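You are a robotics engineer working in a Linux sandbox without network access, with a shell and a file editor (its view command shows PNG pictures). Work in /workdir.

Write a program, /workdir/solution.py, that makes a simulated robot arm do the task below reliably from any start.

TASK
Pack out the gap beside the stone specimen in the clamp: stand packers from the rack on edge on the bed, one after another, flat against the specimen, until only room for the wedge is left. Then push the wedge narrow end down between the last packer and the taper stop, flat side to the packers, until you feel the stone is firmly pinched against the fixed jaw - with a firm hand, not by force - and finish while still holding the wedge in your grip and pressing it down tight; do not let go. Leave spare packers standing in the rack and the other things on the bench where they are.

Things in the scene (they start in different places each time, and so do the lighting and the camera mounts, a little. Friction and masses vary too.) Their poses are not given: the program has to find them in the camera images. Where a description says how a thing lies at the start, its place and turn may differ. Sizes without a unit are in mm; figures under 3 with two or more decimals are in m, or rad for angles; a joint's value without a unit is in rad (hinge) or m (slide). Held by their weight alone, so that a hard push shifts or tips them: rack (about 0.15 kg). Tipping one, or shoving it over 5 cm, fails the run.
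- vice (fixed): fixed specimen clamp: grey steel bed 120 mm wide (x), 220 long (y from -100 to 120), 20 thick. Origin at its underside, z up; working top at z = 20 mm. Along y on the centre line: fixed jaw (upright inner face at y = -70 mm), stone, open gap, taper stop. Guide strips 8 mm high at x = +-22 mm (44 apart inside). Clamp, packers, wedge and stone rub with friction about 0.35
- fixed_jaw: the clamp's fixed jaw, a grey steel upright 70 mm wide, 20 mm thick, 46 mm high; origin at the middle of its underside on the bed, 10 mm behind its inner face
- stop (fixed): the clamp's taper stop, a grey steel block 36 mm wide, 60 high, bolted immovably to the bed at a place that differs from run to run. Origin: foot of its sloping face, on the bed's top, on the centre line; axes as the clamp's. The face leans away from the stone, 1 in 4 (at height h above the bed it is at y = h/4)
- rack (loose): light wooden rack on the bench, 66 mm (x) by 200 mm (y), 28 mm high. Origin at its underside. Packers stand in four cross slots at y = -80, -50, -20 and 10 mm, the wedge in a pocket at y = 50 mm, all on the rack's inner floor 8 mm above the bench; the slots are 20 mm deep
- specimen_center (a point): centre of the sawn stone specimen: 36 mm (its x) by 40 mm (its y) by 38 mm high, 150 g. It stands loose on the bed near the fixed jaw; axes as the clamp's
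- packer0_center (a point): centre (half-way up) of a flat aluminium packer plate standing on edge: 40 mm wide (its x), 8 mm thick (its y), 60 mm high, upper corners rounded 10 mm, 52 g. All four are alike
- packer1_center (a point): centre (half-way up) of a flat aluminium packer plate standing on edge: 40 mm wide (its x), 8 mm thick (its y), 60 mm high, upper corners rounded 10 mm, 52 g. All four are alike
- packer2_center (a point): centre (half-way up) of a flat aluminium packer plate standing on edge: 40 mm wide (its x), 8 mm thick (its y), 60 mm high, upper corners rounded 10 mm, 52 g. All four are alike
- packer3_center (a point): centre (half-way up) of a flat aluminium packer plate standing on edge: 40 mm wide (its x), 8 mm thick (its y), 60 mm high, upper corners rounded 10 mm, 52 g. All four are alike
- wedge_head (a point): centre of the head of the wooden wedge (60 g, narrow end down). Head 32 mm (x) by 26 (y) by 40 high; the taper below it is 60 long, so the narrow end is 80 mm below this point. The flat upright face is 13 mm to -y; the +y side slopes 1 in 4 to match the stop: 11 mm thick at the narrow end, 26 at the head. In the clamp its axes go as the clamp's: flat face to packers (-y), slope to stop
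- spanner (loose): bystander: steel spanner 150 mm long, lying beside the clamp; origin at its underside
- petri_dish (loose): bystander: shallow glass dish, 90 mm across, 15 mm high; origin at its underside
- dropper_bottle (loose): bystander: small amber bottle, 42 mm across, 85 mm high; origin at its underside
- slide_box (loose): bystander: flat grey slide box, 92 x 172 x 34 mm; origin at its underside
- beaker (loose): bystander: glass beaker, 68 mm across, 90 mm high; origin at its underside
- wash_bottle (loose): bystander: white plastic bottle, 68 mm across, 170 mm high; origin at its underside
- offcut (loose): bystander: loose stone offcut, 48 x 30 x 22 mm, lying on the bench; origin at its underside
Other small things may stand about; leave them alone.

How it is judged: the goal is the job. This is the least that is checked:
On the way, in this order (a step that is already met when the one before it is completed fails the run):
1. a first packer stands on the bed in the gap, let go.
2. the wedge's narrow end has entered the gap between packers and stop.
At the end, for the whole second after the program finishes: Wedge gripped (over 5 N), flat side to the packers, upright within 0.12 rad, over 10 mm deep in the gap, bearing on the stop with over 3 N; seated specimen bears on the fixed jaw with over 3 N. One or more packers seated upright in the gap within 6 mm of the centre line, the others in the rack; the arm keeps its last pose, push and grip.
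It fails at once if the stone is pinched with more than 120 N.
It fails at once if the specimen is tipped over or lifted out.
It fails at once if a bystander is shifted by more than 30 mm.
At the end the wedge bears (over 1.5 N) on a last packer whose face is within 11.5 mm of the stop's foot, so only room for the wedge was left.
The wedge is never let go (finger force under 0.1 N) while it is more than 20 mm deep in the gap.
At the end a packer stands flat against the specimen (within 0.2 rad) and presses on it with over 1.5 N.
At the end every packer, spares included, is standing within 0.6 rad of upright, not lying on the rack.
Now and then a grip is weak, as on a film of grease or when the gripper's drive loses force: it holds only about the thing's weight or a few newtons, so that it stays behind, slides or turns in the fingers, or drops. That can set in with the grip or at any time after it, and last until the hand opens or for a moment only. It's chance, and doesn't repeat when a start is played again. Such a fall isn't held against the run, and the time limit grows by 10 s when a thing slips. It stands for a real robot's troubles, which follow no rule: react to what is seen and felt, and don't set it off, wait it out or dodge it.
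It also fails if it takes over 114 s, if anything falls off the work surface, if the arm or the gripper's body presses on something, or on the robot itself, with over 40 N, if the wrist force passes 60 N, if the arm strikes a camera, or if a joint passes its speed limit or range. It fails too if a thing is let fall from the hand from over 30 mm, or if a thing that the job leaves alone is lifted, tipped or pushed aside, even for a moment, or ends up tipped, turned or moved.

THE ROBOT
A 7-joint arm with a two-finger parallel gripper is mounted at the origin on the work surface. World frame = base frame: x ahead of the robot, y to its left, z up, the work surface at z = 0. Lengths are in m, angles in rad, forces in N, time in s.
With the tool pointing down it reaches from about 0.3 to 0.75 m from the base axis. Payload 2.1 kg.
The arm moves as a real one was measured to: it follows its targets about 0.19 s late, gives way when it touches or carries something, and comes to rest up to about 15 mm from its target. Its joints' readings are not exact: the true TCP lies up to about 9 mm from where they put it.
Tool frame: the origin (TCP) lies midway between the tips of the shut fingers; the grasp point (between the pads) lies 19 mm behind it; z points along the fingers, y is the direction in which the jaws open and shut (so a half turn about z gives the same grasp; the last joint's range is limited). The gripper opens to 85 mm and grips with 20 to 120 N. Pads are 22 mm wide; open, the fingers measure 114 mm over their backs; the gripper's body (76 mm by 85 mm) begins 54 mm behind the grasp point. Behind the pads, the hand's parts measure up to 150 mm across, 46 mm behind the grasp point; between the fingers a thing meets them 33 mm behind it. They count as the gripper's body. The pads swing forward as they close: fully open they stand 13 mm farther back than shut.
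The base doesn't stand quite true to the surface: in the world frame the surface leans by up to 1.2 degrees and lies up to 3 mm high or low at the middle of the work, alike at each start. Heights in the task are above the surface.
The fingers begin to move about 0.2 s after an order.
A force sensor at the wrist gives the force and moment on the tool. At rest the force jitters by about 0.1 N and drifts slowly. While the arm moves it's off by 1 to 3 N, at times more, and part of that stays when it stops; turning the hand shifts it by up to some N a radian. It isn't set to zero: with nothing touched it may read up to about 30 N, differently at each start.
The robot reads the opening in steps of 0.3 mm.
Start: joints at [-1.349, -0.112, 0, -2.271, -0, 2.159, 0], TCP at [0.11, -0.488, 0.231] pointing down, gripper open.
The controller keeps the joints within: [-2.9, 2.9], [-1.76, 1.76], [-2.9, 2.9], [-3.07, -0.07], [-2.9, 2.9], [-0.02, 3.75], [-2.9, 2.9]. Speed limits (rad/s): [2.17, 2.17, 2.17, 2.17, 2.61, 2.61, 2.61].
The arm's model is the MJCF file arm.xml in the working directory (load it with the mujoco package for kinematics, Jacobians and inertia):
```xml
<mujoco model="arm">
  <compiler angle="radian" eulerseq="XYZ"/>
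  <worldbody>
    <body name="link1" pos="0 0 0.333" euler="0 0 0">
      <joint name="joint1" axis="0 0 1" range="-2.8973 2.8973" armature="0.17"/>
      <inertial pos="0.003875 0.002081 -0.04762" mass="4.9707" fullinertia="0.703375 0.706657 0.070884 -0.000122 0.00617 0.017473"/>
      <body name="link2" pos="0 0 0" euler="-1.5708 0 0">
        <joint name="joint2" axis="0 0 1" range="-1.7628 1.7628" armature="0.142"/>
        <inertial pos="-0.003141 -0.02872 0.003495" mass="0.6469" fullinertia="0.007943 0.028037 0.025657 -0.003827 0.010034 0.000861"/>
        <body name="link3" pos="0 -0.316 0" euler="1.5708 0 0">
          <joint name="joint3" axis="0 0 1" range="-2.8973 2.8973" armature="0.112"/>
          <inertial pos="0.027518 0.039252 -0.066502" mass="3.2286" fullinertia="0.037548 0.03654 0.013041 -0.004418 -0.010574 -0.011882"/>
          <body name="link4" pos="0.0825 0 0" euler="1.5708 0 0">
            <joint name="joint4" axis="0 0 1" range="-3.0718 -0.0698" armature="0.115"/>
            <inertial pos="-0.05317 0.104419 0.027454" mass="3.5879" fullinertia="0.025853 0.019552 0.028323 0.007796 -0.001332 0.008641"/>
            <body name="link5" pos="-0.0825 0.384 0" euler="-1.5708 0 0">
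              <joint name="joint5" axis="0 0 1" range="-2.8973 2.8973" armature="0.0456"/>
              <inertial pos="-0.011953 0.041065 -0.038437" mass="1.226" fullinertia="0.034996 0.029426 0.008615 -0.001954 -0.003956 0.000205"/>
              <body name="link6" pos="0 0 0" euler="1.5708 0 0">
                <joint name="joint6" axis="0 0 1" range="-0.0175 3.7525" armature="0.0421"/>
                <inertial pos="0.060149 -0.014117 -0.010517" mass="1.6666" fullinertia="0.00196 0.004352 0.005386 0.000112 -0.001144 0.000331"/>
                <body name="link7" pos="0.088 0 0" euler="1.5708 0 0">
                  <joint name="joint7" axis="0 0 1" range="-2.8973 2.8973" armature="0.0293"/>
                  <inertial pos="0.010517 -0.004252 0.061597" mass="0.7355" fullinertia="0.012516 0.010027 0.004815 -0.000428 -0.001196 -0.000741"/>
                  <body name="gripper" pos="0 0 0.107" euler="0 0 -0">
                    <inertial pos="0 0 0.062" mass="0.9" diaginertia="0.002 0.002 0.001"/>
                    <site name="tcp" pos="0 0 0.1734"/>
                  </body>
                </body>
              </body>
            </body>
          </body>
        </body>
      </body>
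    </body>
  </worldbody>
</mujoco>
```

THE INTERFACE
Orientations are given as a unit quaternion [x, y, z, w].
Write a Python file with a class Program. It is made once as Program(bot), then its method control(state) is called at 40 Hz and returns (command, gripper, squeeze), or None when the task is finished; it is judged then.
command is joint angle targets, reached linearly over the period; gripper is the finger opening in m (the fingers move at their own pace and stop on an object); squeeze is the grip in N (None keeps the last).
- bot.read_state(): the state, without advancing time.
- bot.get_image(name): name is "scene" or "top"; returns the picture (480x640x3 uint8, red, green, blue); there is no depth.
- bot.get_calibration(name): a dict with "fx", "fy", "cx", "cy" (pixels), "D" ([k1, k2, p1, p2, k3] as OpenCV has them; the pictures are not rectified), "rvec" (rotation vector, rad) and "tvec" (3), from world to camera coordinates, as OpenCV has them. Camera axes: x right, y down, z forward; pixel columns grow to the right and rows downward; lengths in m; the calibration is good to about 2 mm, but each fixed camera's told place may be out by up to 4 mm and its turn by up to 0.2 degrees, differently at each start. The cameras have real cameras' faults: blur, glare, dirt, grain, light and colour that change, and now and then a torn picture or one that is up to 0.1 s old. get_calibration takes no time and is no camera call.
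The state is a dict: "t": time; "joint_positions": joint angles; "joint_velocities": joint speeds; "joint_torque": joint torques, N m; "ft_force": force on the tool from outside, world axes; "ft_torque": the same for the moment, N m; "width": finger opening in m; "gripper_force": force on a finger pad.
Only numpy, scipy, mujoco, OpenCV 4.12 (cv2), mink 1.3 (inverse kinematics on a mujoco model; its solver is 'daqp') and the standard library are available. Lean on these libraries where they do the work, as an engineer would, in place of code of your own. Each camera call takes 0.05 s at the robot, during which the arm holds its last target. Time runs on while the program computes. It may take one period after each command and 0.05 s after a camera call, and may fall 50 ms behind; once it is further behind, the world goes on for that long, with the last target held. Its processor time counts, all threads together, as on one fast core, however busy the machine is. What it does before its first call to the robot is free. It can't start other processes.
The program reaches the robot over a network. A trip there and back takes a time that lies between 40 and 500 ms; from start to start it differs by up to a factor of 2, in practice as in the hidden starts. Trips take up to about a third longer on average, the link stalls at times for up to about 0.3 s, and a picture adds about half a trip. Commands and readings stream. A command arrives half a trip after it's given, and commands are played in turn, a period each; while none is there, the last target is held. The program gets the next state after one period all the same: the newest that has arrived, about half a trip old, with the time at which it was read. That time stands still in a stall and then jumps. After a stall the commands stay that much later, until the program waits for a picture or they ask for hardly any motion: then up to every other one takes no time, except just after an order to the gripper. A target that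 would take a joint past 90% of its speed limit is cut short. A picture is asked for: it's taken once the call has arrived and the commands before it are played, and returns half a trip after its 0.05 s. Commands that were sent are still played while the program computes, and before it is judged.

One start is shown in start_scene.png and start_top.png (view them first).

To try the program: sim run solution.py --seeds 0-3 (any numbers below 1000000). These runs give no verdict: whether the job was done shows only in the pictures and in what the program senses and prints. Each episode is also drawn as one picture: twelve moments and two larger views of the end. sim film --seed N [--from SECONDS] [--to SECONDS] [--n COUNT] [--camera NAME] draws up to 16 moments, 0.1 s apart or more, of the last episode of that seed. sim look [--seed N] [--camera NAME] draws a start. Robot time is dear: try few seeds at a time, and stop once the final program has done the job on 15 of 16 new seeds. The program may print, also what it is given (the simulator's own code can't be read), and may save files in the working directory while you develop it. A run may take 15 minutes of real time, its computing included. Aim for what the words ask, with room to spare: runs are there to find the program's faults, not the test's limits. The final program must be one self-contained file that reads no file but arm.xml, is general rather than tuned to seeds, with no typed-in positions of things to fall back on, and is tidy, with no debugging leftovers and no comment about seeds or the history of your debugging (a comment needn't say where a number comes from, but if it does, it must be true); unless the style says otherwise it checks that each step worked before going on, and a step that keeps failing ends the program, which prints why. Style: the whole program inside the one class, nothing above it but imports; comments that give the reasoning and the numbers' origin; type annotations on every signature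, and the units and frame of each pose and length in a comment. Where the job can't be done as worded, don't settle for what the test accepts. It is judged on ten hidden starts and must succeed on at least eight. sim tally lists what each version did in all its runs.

```bash
cd /workdir; ls -la; sim --help; nproc; python -c "import mink, mujoco, cv2; print(mujoco.__version__)"
```

View /workdir/start_scene.png

View /workdir/start_top.png

```text
total 664
drwxr-xr-x  3 agent agent   4096 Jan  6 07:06 .
drwxr-xr-x 23 root  root    4096 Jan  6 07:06 ..
-rw-r--r--  1 agent agent   2532 Jan  1  1970 arm.xml
drwxr-xr-x  2 agent agent   4096 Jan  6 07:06 pics
-rw-r--r--  1 agent agent 337499 Jan  1  1970 start_scene.png
-rw-r--r--  1 agent agent 323117 Jan  1  1970 start_top.png
usage: sim [-h] {run,look,film,tally} ...

positional arguments:
  {run,look,film,tally}

options:
  -h, --help            show this help message and exit
4
3.10.0
```

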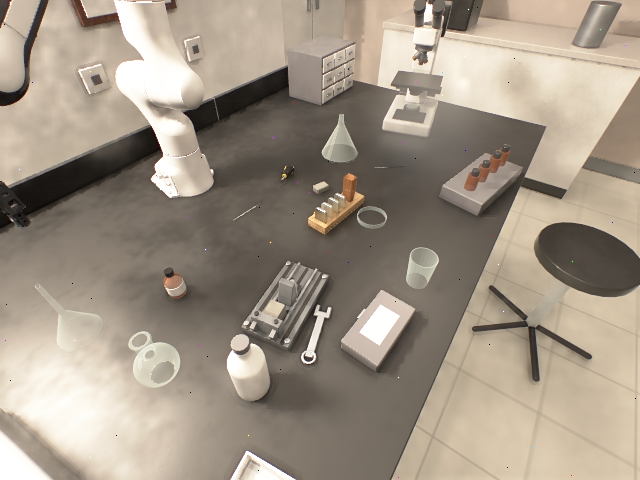

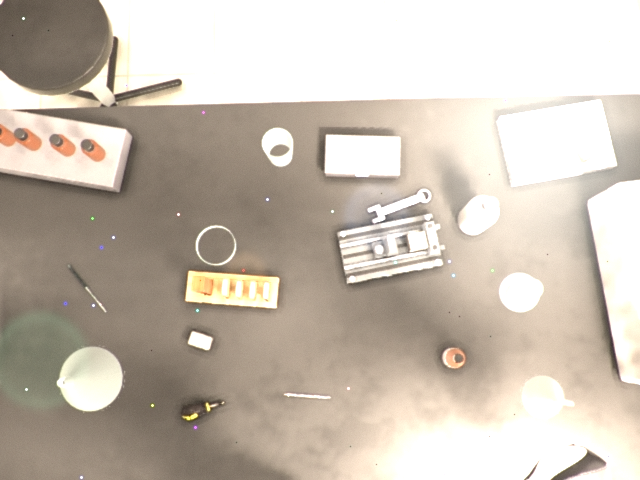

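```bash
cd /workdir; for c in run look film tally; do sim $c --help; done; ls pics; sim look --seed 1; sim look --seed 2 --camera top; ls pics; python -c "import matplotlib; print('mpl')"; pip list 2>/dev/null
```

```bash
cd /workdir; python -c "
import cv2
a=cv2.imread('start_scene.png');b=cv2.imread('start_top.png')
A=cv2.resize(a[160:370,220:400],None,fx=5,fy=5,interpolation=cv2.INTER_CUBIC)
B=cv2.resize(b[190:330,170:460],None,fx=5,fy=5,interpolation=cv2.INTER_CUBIC)
cv2.imwrite('/tmp/a.png',A);cv2.imwrite('/tmp/b.png',B)"
```

View /tmp/a.png

View /tmp/b.png

```text
usage: sim run [-h] [--seeds SEEDS] [--film] program

positional arguments:
  program

options:
  -h, --help     show this help message and exit
  --seeds SEEDS
  --film
usage: sim look [-h] [--seed SEED] [--camera CAMERA]

options:
  -h, --help       show this help message and exit
  --seed SEED
  --camera CAMERA
usage: sim film [-h] [--seed SEED] [--from START] [--to STOP] [--n N]
                [--camera CAMERA]

options:
  -h, --help       show this help message and exit
  --seed SEED
  --from START
  --to STOP
  --n N
  --camera CAMERA
usage: sim tally [-h] [program]

positional arguments:
  program

options:
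  -h, --help  show this help message and exit
picture: /workdir/pics/look_1.png
picture: /workdir/pics/look_2.png
look_1.png
look_2.png
Traceback (most recent call last):
  File "<string>", line 1, in <module>
    import matplotlib; print('mpl')
    ^^^^^^^^^^^^^^^^^
ModuleNotFoundError: No module named 'matplotlib'
```

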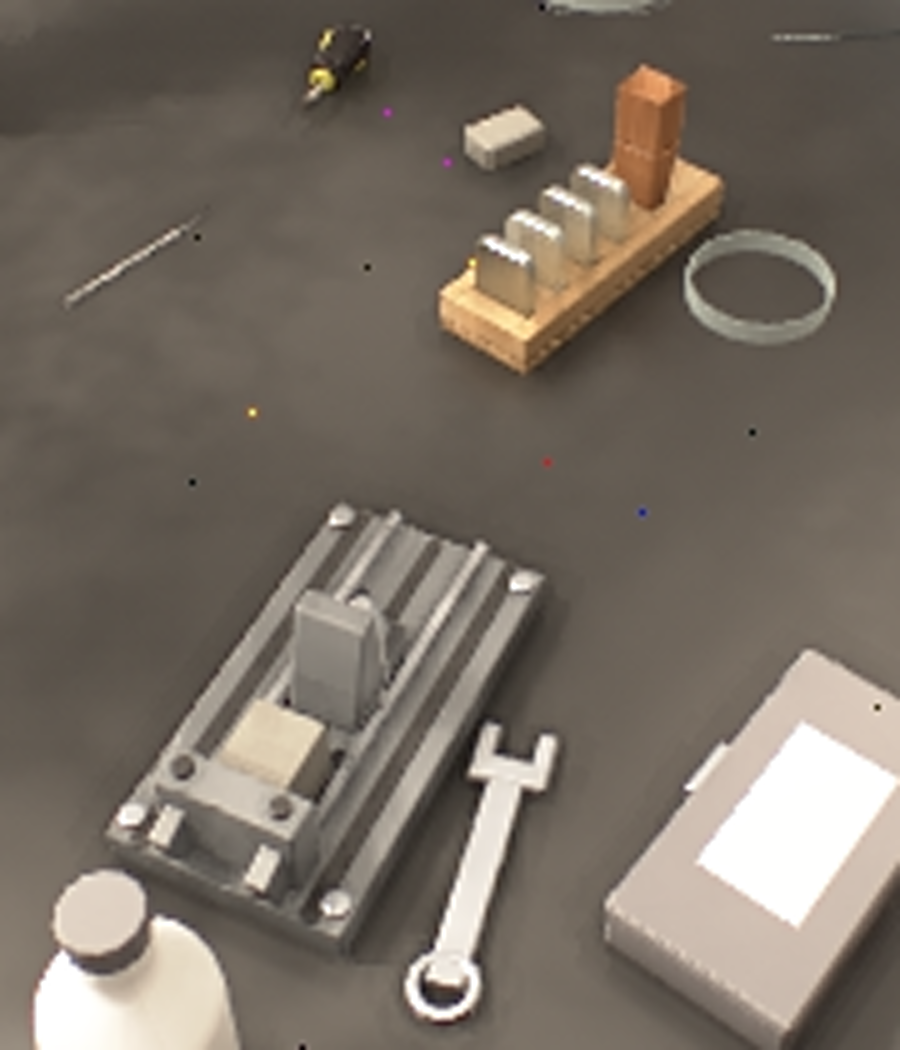

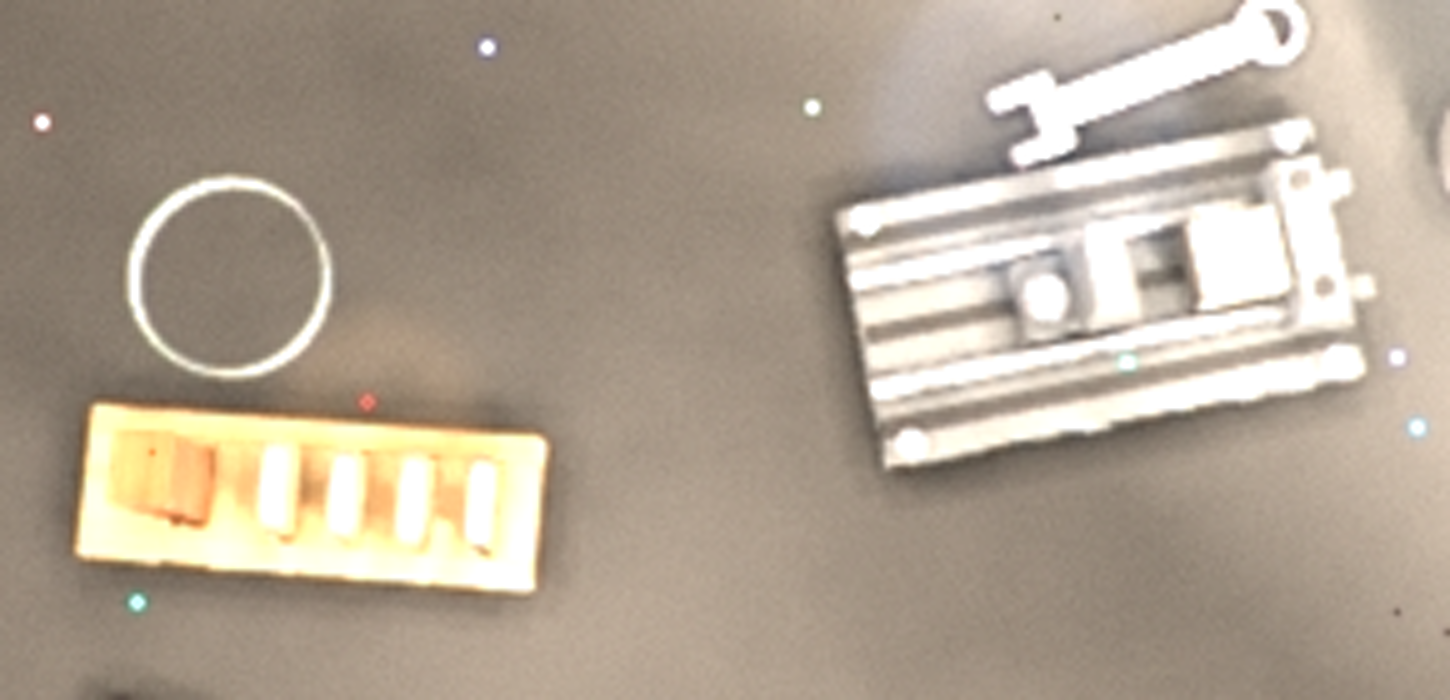

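```bash
cd /workdir; mkdir -p dev/cap; cat > dev/capture.py <<'E'
import numpy as np, pickle, time, os
class Program:
    def __init__(s, bot):
        s.bot=bot
    def control(s, st):
        d={'st':st}
        ts=[]
        for n in ('top','scene'):
            d[n+'_cal']=s.bot.get_calibration(n)
            d[n]=[]
            for i in range(3):
                d[n].append(s.bot.get_image(n)); ts.append(s.bot.read_state()['t'])
        k=len(os.listdir('/workdir/dev/cap'))
        pickle.dump(d,open('/workdir/dev/cap/%d_%d.pkl'%(time.time()*1000,os.getpid()),'wb'))
        print(st, ts, d['top_cal'], d['scene_cal'])
        return None
E
time sim run dev/capture.py --seeds 0-11; ls dev/cap pics
```

```text
seed 0: ran (3.24 s)
  peaks (forces smoothed over 0.04 s; joint_speed as a share of its limit): {'wrist_N': 0.05, 'joint_speed': 0.0}
  printed:
    {'t': 0.0, 'joint_positions': array([-1.34900827e+00, -1.11536771e-01,  2.10089415e-05, -2.27016482e+00,
           -1.05352332e-07,  2.15915943e+00,  1.58016339e-05]), 'joint_velocities': array([-0.00166053, -0.00037909, -0.00140966,  0.00038433,  0.00063495,
            0.00277446,  0.00021811]), 'joint_torque': array([ 3.47329936e-01, -2.57922920e+01,  2.76797354e-01,  2.24154607e+01,
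            5.90727082e-01,  2.43108659e+00, -1.94934285e-02]), 'ft_force': array([ 2.71353284,  5.14030859, -8.60522583]), 'ft_torque': array([ 0.16836183, -0.00736015,  0.04578756]), 'gripper_force': 0.0, 'width': 0.08539999999999999} [0.2333, 0.5417, 0.8583, 1.2167, 1.5167, 1.825] {'fx': 608.8, 'fy': 608.8, 'cx': 326.9666666666667, 'cy': 256.03333333333336, 'D': array([-0.0193,  0.    ,  0.    ,  0.    ,  0.    ]), 'rvec': array([ 2.13619765, -2.14944129,  0.15577842]), 'tvec': array([-0.05408128,  0.57084329,  1.28908766])} {'fx': 336.7111111111111, 'fy': 336.7111111111111, 'cx': 319.5, 'cy': 239.5, 'D': array([ 0.003 , -0.0001,  0.    ,  0.    ,  0.    ]), 'rvec': array([ 2.25786745,  0.69108259, -0.30419908]), 'tvec': array([-0.43297288, -0.18959109,  1.18524584])}
seed 1: ran (3.11 s)
  peaks (forces smoothed over 0.04 s; joint_speed as a share of its limit): {'wrist_N': 0.05, 'joint_speed': 0.0}
  printed:
    {'t': 0.0, 'joint_positions': array([-1.34899818e+00, -1.11527529e-01,  6.94524104e-06, -2.27017485e+00,
            2.74338874e-06,  2.15918611e+00, -4.13107316e-06]), 'joint_velocities': array([-0.00141104,  0.00025454,  0.0018455 ,  0.00186034,  0.00084912,
            0.00147938,  0.00070692]), 'joint_torque': array([ 3.48217404e-01, -2.57856884e+01,  2.79971948e-01,  2.24233216e+01,
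            5.96609489e-01,  2.43362283e+00, -1.95968232e-02]), 'ft_force': array([ 0.74472839, -4.95395255, -2.22041859]), 'ft_torque': array([ 0.01523252, -0.01778931,  0.01919189]), 'gripper_force': 0.0, 'width': 0.08539999999999999} [0.2167, 0.4917, 0.8, 1.0833, 1.4, 1.7333] {'fx': 608.8, 'fy': 608.8, 'cx': 326.9666666666667, 'cy': 256.03333333333336, 'D': array([-0.0193,  0.    ,  0.    ,  0.    ,  0.    ]), 'rvec': array([ 2.11503315, -2.15931336,  0.15939974]), 'tvec': array([-0.03283439,  0.56978416,  1.30988512])} {'fx': 336.7111111111111, 'fy': 336.7111111111111, 'cx': 319.5, 'cy': 239.5, 'D': array([ 0.003 , -0.0001,  0.    ,  0.    ,  0.    ]), 'rvec': array([ 2.21361891,  0.65856046, -0.30285447]), 'tvec': array([-0.44360231, -0.16645672,  1.17581716])}
seed 2: ran (3.5 s)
  peaks (forces smoothed over 0.04 s; joint_speed as a share of its limit): {'wrist_N': 0.05, 'joint_speed': 0.0}
  printed:
    {'t': 0.0, 'joint_positions': array([-1.34898461e+00, -1.11527184e-01,  1.34311692e-05, -2.27016576e+00,
           -8.22828124e-06,  2.15919420e+00,  2.58962788e-06]), 'joint_velocities': array([ 0.00110922,  0.00093528,  0.00102584, -0.00085952,  0.0006385 ,
            0.00060881,  0.00017951]), 'joint_torque': array([  0.3472108 , -25.79174974,   0.27010234,  22.41538869,
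             0.59253621,   2.43153476,  -0.02663627]), 'ft_force': array([-0.20355527, -1.84373962, -7.39902234]), 'ft_torque': array([ 0.03356271, -0.10748563,  0.02381098]), 'gripper_force': 0.0, 'width': 0.08539999999999999} [0.2833, 0.6417, 1.0, 1.3833, 1.7417, 2.1] {'fx': 608.8, 'fy': 608.8, 'cx': 326.9666666666667, 'cy': 256.03333333333336, 'D': array([-0.0193,  0.    ,  0.    ,  0.    ,  0.    ]), 'rvec': array([ 2.16884446, -2.13319605,  0.18262451]), 'tvec': array([-0.06614367,  0.57229805,  1.31283485])} {'fx': 336.7111111111111, 'fy': 336.7111111111111, 'cx': 319.5, 'cy': 239.5, 'D': array([ 0.003 , -0.0001,  0.    ,  0.    ,  0.    ]), 'rvec': array([ 2.26285789,  0.69140201, -0.32898998]), 'tvec': array([-0.43207499, -0.20175716,  1.18962487])}
seed 3: ran (3.03 s)
  peaks (forces smoothed over 0.04 s; joint_speed as a share of its limit): {'wrist_N': 0.05, 'joint_speed': 0.0}
  printed:
    {'t': 0.0, 'joint_positions': array([-1.34899439e+00, -1.11528998e-01,  3.35885271e-06, -2.27016690e+00,
            1.63160260e-05,  2.15918079e+00,  5.76955068e-06]), 'joint_velocities': array([ 2.18619840e-04,  1.27201475e-03, -3.33340949e-04, -4.62268607e-04,
           -1.88109398e-04, -8.53828568e-04, -4.29845531e-05]), 'joint_torque': array([ 3.53915185e-01, -2.57889298e+01,  2.73550007e-01,  2.24093579e+01,
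            5.92364528e-01,  2.43536766e+00, -1.82186226e-02]), 'ft_force': array([2.44253386, 0.03041467, 0.30669135]), 'ft_torque': array([-0.00564415, -0.03669149,  0.01199451]), 'gripper_force': 0.0, 'width': 0.08539999999999999} [0.2, 0.475, 0.7583, 1.0417, 1.3333, 1.6417] {'fx': 608.8, 'fy': 608.8, 'cx': 326.9666666666667, 'cy': 256.03333333333336, 'D': array([-0.0193,  0.    ,  0.    ,  0.    ,  0.    ]), 'rvec': array([ 2.1741963 , -2.12638509,  0.12019103]), 'tvec': array([-0.04262207,  0.55105959,  1.3282422 ])} {'fx': 336.7111111111111, 'fy': 336.7111111111111, 'cx': 319.5, 'cy': 239.5, 'D': array([ 0.003 , -0.0001,  0.    ,  0.    ,  0.    ]), 'rvec': array([ 2.2505826 ,  0.6947419 , -0.31507589]), 'tvec': array([-0.4317054 , -0.20360823,  1.19651983])}
seed 4: ran (3.02 s)
  peaks (forces smoothed over 0.04 s; joint_speed as a share of its limit): {'wrist_N': 0.05, 'joint_speed': 0.0}
  printed:
    {'t': 0.0, 'joint_positions': array([-1.34899581e+00, -1.11527104e-01,  1.05834846e-05, -2.27015882e+00,
            4.84700639e-06,  2.15918011e+00, -1.61143367e-05]), 'joint_velocities': array([-4.47662476e-04, -4.30139403e-04, -7.79925782e-04,  7.86721924e-04,
            4.66259229e-04, -1.57476542e-04, -4.74082888e-05]), 'joint_torque': array([  0.34958062, -25.79709407,   0.27113684,  22.41659971,
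             0.58936047,   2.44022827,  -0.02823599]), 'ft_force': array([-6.12454717, -0.54884664, -1.83154456]), 'ft_torque': array([-0.01721085,  0.16071256,  0.06876547]), 'gripper_force': 0.0, 'width': 0.08539999999999999} [0.2167, 0.4917, 0.75, 1.075, 1.325, 1.625] {'fx': 608.8, 'fy': 608.8, 'cx': 326.9666666666667, 'cy': 256.03333333333336, 'D': array([-0.0193,  0.    ,  0.    ,  0.    ,  0.    ]), 'rvec': array([ 2.14356996, -2.11879146,  0.14897493]), 'tvec': array([-0.04564704,  0.57199737,  1.31371682])} {'fx': 336.7111111111111, 'fy': 336.7111111111111, 'cx': 319.5, 'cy': 239.5, 'D': array([ 0.003 , -0.0001,  0.    ,  0.    ,  0.    ]), 'rvec': array([ 2.22297104,  0.70532897, -0.33603442]), 'tvec': array([-0.42389934, -0.16364422,  1.19049845])}
seed 5: ran (3.97 s)
  peaks (forces smoothed over 0.04 s; joint_speed as a share of its limit): {'wrist_N': 0.05, 'joint_speed': 0.0}
  printed:
    {'t': 0.0, 'joint_positions': array([-1.34899363e+00, -1.11537797e-01,  7.96130251e-06, -2.27018228e+00,
            6.76271347e-06,  2.15916743e+00, -1.91687001e-05]), 'joint_velocities': array([-0.00079121, -0.00118488,  0.00052219,  0.00035774,  0.00056395,
           -0.00196758, -0.00103662]), 'joint_torque': array([ 3.52334970e-01, -2.57986980e+01,  2.77189144e-01,  2.24063183e+01,
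            5.88168830e-01,  2.42989477e+00, -1.67985972e-02]), 'ft_force': array([ 1.14502879, -6.03466337, -1.19125783]), 'ft_torque': array([-0.40398131, -0.03332753, -0.19701351]), 'gripper_force': 0.0, 'width': 0.08539999999999999} [0.4583, 0.8583, 1.2833, 1.7, 2.125, 2.55] {'fx': 608.8, 'fy': 608.8, 'cx': 326.9666666666667, 'cy': 256.03333333333336, 'D': array([-0.0193,  0.    ,  0.    ,  0.    ,  0.    ]), 'rvec': array([ 2.13631907, -2.16617787,  0.16661599]), 'tvec': array([-0.04652833,  0.56193351,  1.30568319])} {'fx': 336.7111111111111, 'fy': 336.7111111111111, 'cx': 319.5, 'cy': 239.5, 'D': array([ 0.003 , -0.0001,  0.    ,  0.    ,  0.    ]), 'rvec': array([ 2.23761243,  0.67734907, -0.28815232]), 'tvec': array([-0.45124407, -0.18523631,  1.1818922 ])}
seed 6: ran (3.98 s)
  peaks (forces smoothed over 0.04 s; joint_speed as a share of its limit): {'wrist_N': 0.05, 'joint_speed': 0.0}
  printed:
    {'t': 0.0, 'joint_positions': array([-1.34900917e+00, -1.11539454e-01,  7.59705708e-06, -2.27017123e+00,
           -1.15796643e-05,  2.15919246e+00, -1.72047137e-06]), 'joint_velocities': array([ 0.00015812, -0.00056371, -0.0005411 ,  0.00091292,  0.00015915,
           -0.00026172,  0.00011417]), 'joint_torque': array([ 3.55180800e-01, -2.57860306e+01,  2.77079174e-01,  2.24166453e+01,
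            5.85250866e-01,  2.43491968e+00, -2.42073313e-02]), 'ft_force': array([-2.65222394,  6.86430225,  0.75791256]), 'ft_torque': array([ 0.22137782,  0.1053614 , -0.17793955]), 'gripper_force': 0.0, 'width': 0.08539999999999999} [0.3083, 0.7333, 1.3, 1.725, 2.1167, 2.55] {'fx': 608.8, 'fy': 608.8, 'cx': 326.9666666666667, 'cy': 256.03333333333336, 'D': array([-0.0193,  0.    ,  0.    ,  0.    ,  0.    ]), 'rvec': array([ 2.16310783, -2.13802557,  0.13978385]), 'tvec': array([-0.06627412,  0.57438603,  1.30910152])} {'fx': 336.7111111111111, 'fy': 336.7111111111111, 'cx': 319.5, 'cy': 239.5, 'D': array([ 0.003 , -0.0001,  0.    ,  0.    ,  0.    ]), 'rvec': array([ 2.24087862,  0.67192821, -0.30184181]), 'tvec': array([-0.44304041, -0.17162079,  1.18451541])}
seed 7: ran (3.43 s)
  peaks (forces smoothed over 0.04 s; joint_speed as a share of its limit): {'wrist_N': 0.05, 'joint_speed': 0.0}
  printed:
    {'t': 0.0, 'joint_positions': array([-1.34900548e+00, -1.11526760e-01,  5.44836056e-06, -2.27018615e+00,
            4.92830072e-06,  2.15917070e+00, -2.25055060e-06]), 'joint_velocities': array([ 0.00012287,  0.00047729,  0.00140351, -0.00059348,  0.00044061,
            0.00085179, -0.00068633]), 'joint_torque': array([ 3.60879878e-01, -2.57963287e+01,  2.66096360e-01,  2.24227563e+01,
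            5.88874932e-01,  2.42398704e+00, -1.90080775e-02]), 'ft_force': array([ 1.44733299, -4.81643241,  0.52439727]), 'ft_torque': array([-0.12188818, -0.03400359, -0.02974467]), 'gripper_force': 0.0, 'width': 0.08539999999999999} [0.2333, 0.6, 0.975, 1.275, 1.6667, 2.0167] {'fx': 608.8, 'fy': 608.8, 'cx': 326.9666666666667, 'cy': 256.03333333333336, 'D': array([-0.0193,  0.    ,  0.    ,  0.    ,  0.    ]), 'rvec': array([ 2.15947846, -2.10158306,  0.149993  ]), 'tvec': array([-0.04861583,  0.56554005,  1.29336877])} {'fx': 336.7111111111111, 'fy': 336.7111111111111, 'cx': 319.5, 'cy': 239.5, 'D': array([ 0.003 , -0.0001,  0.    ,  0.    ,  0.    ]), 'rvec': array([ 2.25151323,  0.62113219, -0.31574506]), 'tvec': array([-0.44713663, -0.17306743,  1.16567667])}
seed 8: ran (3.33 s)
  peaks (forces smoothed over 0.04 s; joint_speed as a share of its limit): {'wrist_N': 0.05, 'joint_speed': 0.0}
  printed:
    {'t': 0.0, 'joint_positions': array([-1.34899755e+00, -1.11533696e-01, -1.03777679e-05, -2.27016008e+00,
            1.18387227e-05,  2.15919561e+00,  7.47792877e-06]), 'joint_velocities': array([ 1.13770042e-04,  3.47950484e-04,  3.48305863e-05,  7.97017291e-04,
            2.92171008e-04, -1.05595378e-03, -1.50825120e-03]), 'joint_torque': array([ 3.60698361e-01, -2.57978342e+01,  2.72306511e-01,  2.24086188e+01,
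            5.93814113e-01,  2.43214192e+00, -2.52190271e-02]), 'ft_force': array([-0.12377619,  0.20010942,  4.37113351]), 'ft_torque': array([ 0.06959697, -0.01950558, -0.00559943]), 'gripper_force': 0.0, 'width': 0.08539999999999999} [0.2583, 0.5833, 0.9167, 1.2417, 1.6083, 1.9333] {'fx': 608.8, 'fy': 608.8, 'cx': 326.9666666666667, 'cy': 256.03333333333336, 'D': array([-0.0193,  0.    ,  0.    ,  0.    ,  0.    ]), 'rvec': array([ 2.18790211, -2.13364026,  0.16362532]), 'tvec': array([-0.07798463,  0.56734251,  1.3109455 ])} {'fx': 336.7111111111111, 'fy': 336.7111111111111, 'cx': 319.5, 'cy': 239.5, 'D': array([ 0.003 , -0.0001,  0.    ,  0.    ,  0.    ]), 'rvec': array([ 2.19789456,  0.72279252, -0.3543676 ]), 'tvec': array([-0.40441784, -0.17880227,  1.20092895])}
seed 9: ran (3.53 s)
  peaks (forces smoothed over 0.04 s; joint_speed as a share of its limit): {'wrist_N': 0.05, 'joint_speed': 0.0}
  printed:
    {'t': 0.0, 'joint_positions': array([-1.34898541e+00, -1.11541752e-01,  2.36447306e-05, -2.27014776e+00,
           -1.10762092e-05,  2.15918748e+00,  2.06758321e-06]), 'joint_velocities': array([-0.00046477,  0.00021863,  0.00029002, -0.00042433, -0.00018456,
            0.00038197,  0.00021628]), 'joint_torque': array([  0.34421504, -25.79762152,   0.28224207,  22.41699864,
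             0.58770887,   2.42718516,  -0.02894489]), 'ft_force': array([-2.66967249, -1.78120448, -3.76461492]), 'ft_torque': array([-0.04763749,  0.02262431,  0.02879781]), 'gripper_force': 0.0, 'width': 0.08539999999999999} [0.25, 0.6, 1.0, 1.3667, 1.7583, 2.1333] {'fx': 608.8, 'fy': 608.8, 'cx': 326.9666666666667, 'cy': 256.03333333333336, 'D': array([-0.0193,  0.    ,  0.    ,  0.    ,  0.    ]), 'rvec': array([ 2.11053086, -2.16726268,  0.16323413]), 'tvec': array([-0.0360295 ,  0.57837704,  1.312107  ])} {'fx': 336.7111111111111, 'fy': 336.7111111111111, 'cx': 319.5, 'cy': 239.5, 'D': array([ 0.003 , -0.0001,  0.    ,  0.    ,  0.    ]), 'rvec': array([ 2.22472425,  0.66566103, -0.30428851]), 'tvec': array([-0.45913318, -0.16060221,  1.16818148])}
seed 10: ran (3.84 s)
  peaks (forces smoothed over 0.04 s; joint_speed as a share of its limit): {'wrist_N': 0.05, 'joint_speed': 0.0}
  printed:
    {'t': 0.0, 'joint_positions': array([-1.34899831e+00, -1.11517035e-01,  7.82551156e-06, -2.27015961e+00,
            7.73461162e-06,  2.15917244e+00, -8.66428360e-06]), 'joint_velocities': array([ 0.00108341, -0.00024509,  0.00042334,  0.00046571, -0.00015547,
           -0.00056365, -0.00078354]), 'joint_torque': array([  0.35493375, -25.78406973,   0.27464817,  22.40903873,
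             0.59556678,   2.43423294,  -0.02895162]), 'ft_force': array([1.76364526, 8.93821159, 5.208659  ]), 'ft_torque': array([-0.0855018 ,  0.19428813, -0.30957813]), 'gripper_force': 0.0, 'width': 0.08539999999999999} [0.3, 0.7, 1.1417, 1.5667, 1.975, 2.4333] {'fx': 608.8, 'fy': 608.8, 'cx': 326.9666666666667, 'cy': 256.03333333333336, 'D': array([-0.0193,  0.    ,  0.    ,  0.    ,  0.    ]), 'rvec': array([ 2.19136188, -2.13721943,  0.12556196]), 'tvec': array([-0.07511237,  0.5475956 ,  1.33776445])} {'fx': 336.7111111111111, 'fy': 336.7111111111111, 'cx': 319.5, 'cy': 239.5, 'D': array([ 0.003 , -0.0001,  0.    ,  0.    ,  0.    ]), 'rvec': array([ 2.26633174,  0.65548192, -0.28645696]), 'tvec': array([-0.46962583, -0.19058058,  1.16290016])}
seed 11: ran (3.14 s)
  peaks (forces smoothed over 0.04 s; joint_speed as a share of its limit): {'wrist_N': 0.05, 'joint_speed': 0.0}
  printed:
    {'t': 0.0, 'joint_positions': array([-1.34898599e+00, -1.11530948e-01, -6.37028064e-06, -2.27019241e+00,
            7.98424520e-06,  2.15919455e+00, -1.43925576e-06]), 'joint_velocities': array([-1.47684404e-03, -1.10267209e-03, -2.50477402e-04,  9.17314607e-07,
           -2.49059226e-04, -6.15292881e-04, -1.38288538e-03]), 'joint_torque': array([ 3.60085900e-01, -2.57893675e+01,  2.61771765e-01,  2.24197422e+01,
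            5.83576455e-01,  2.42369064e+00, -2.24079703e-02]), 'ft_force': array([-4.03225504,  2.59640396, -3.11038094]), 'ft_torque': array([ 0.02118979, -0.01060956, -0.03214002]), 'gripper_force': 0.0, 'width': 0.08539999999999999} [0.225, 0.5083, 0.8, 1.1333, 1.425, 1.725] {'fx': 608.8, 'fy': 608.8, 'cx': 326.9666666666667, 'cy': 256.03333333333336, 'D': array([-0.0193,  0.    ,  0.    ,  0.    ,  0.    ]), 'rvec': array([ 2.12761169, -2.1446359 ,  0.13967205]), 'tvec': array([-0.03120892,  0.56817907,  1.323006  ])} {'fx': 336.7111111111111, 'fy': 336.7111111111111, 'cx': 319.5, 'cy': 239.5, 'D': array([ 0.003 , -0.0001,  0.    ,  0.    ,  0.    ]), 'rvec': array([ 2.24870091,  0.71750265, -0.31754826]), 'tvec': array([-0.41392886, -0.1919532 ,  1.17256171])}
12 run
dev/cap:
1799219271165_1056.pkl
1799219271694_1062.pkl
1799219272735_1060.pkl
1799219273425_1057.pkl
1799219283654_2329.pkl
1799219283972_2332.pkl
1799219285170_2338.pkl
1799219286274_2335.pkl
1799219295069_3540.pkl
1799219296227_3592.pkl
1799219298170_3595.pkl
1799219298490_3598.pkl

pics:
look_1.png
look_2.png

real	0m38.037s
user	0m0.032s
sys	0m0.013s
```

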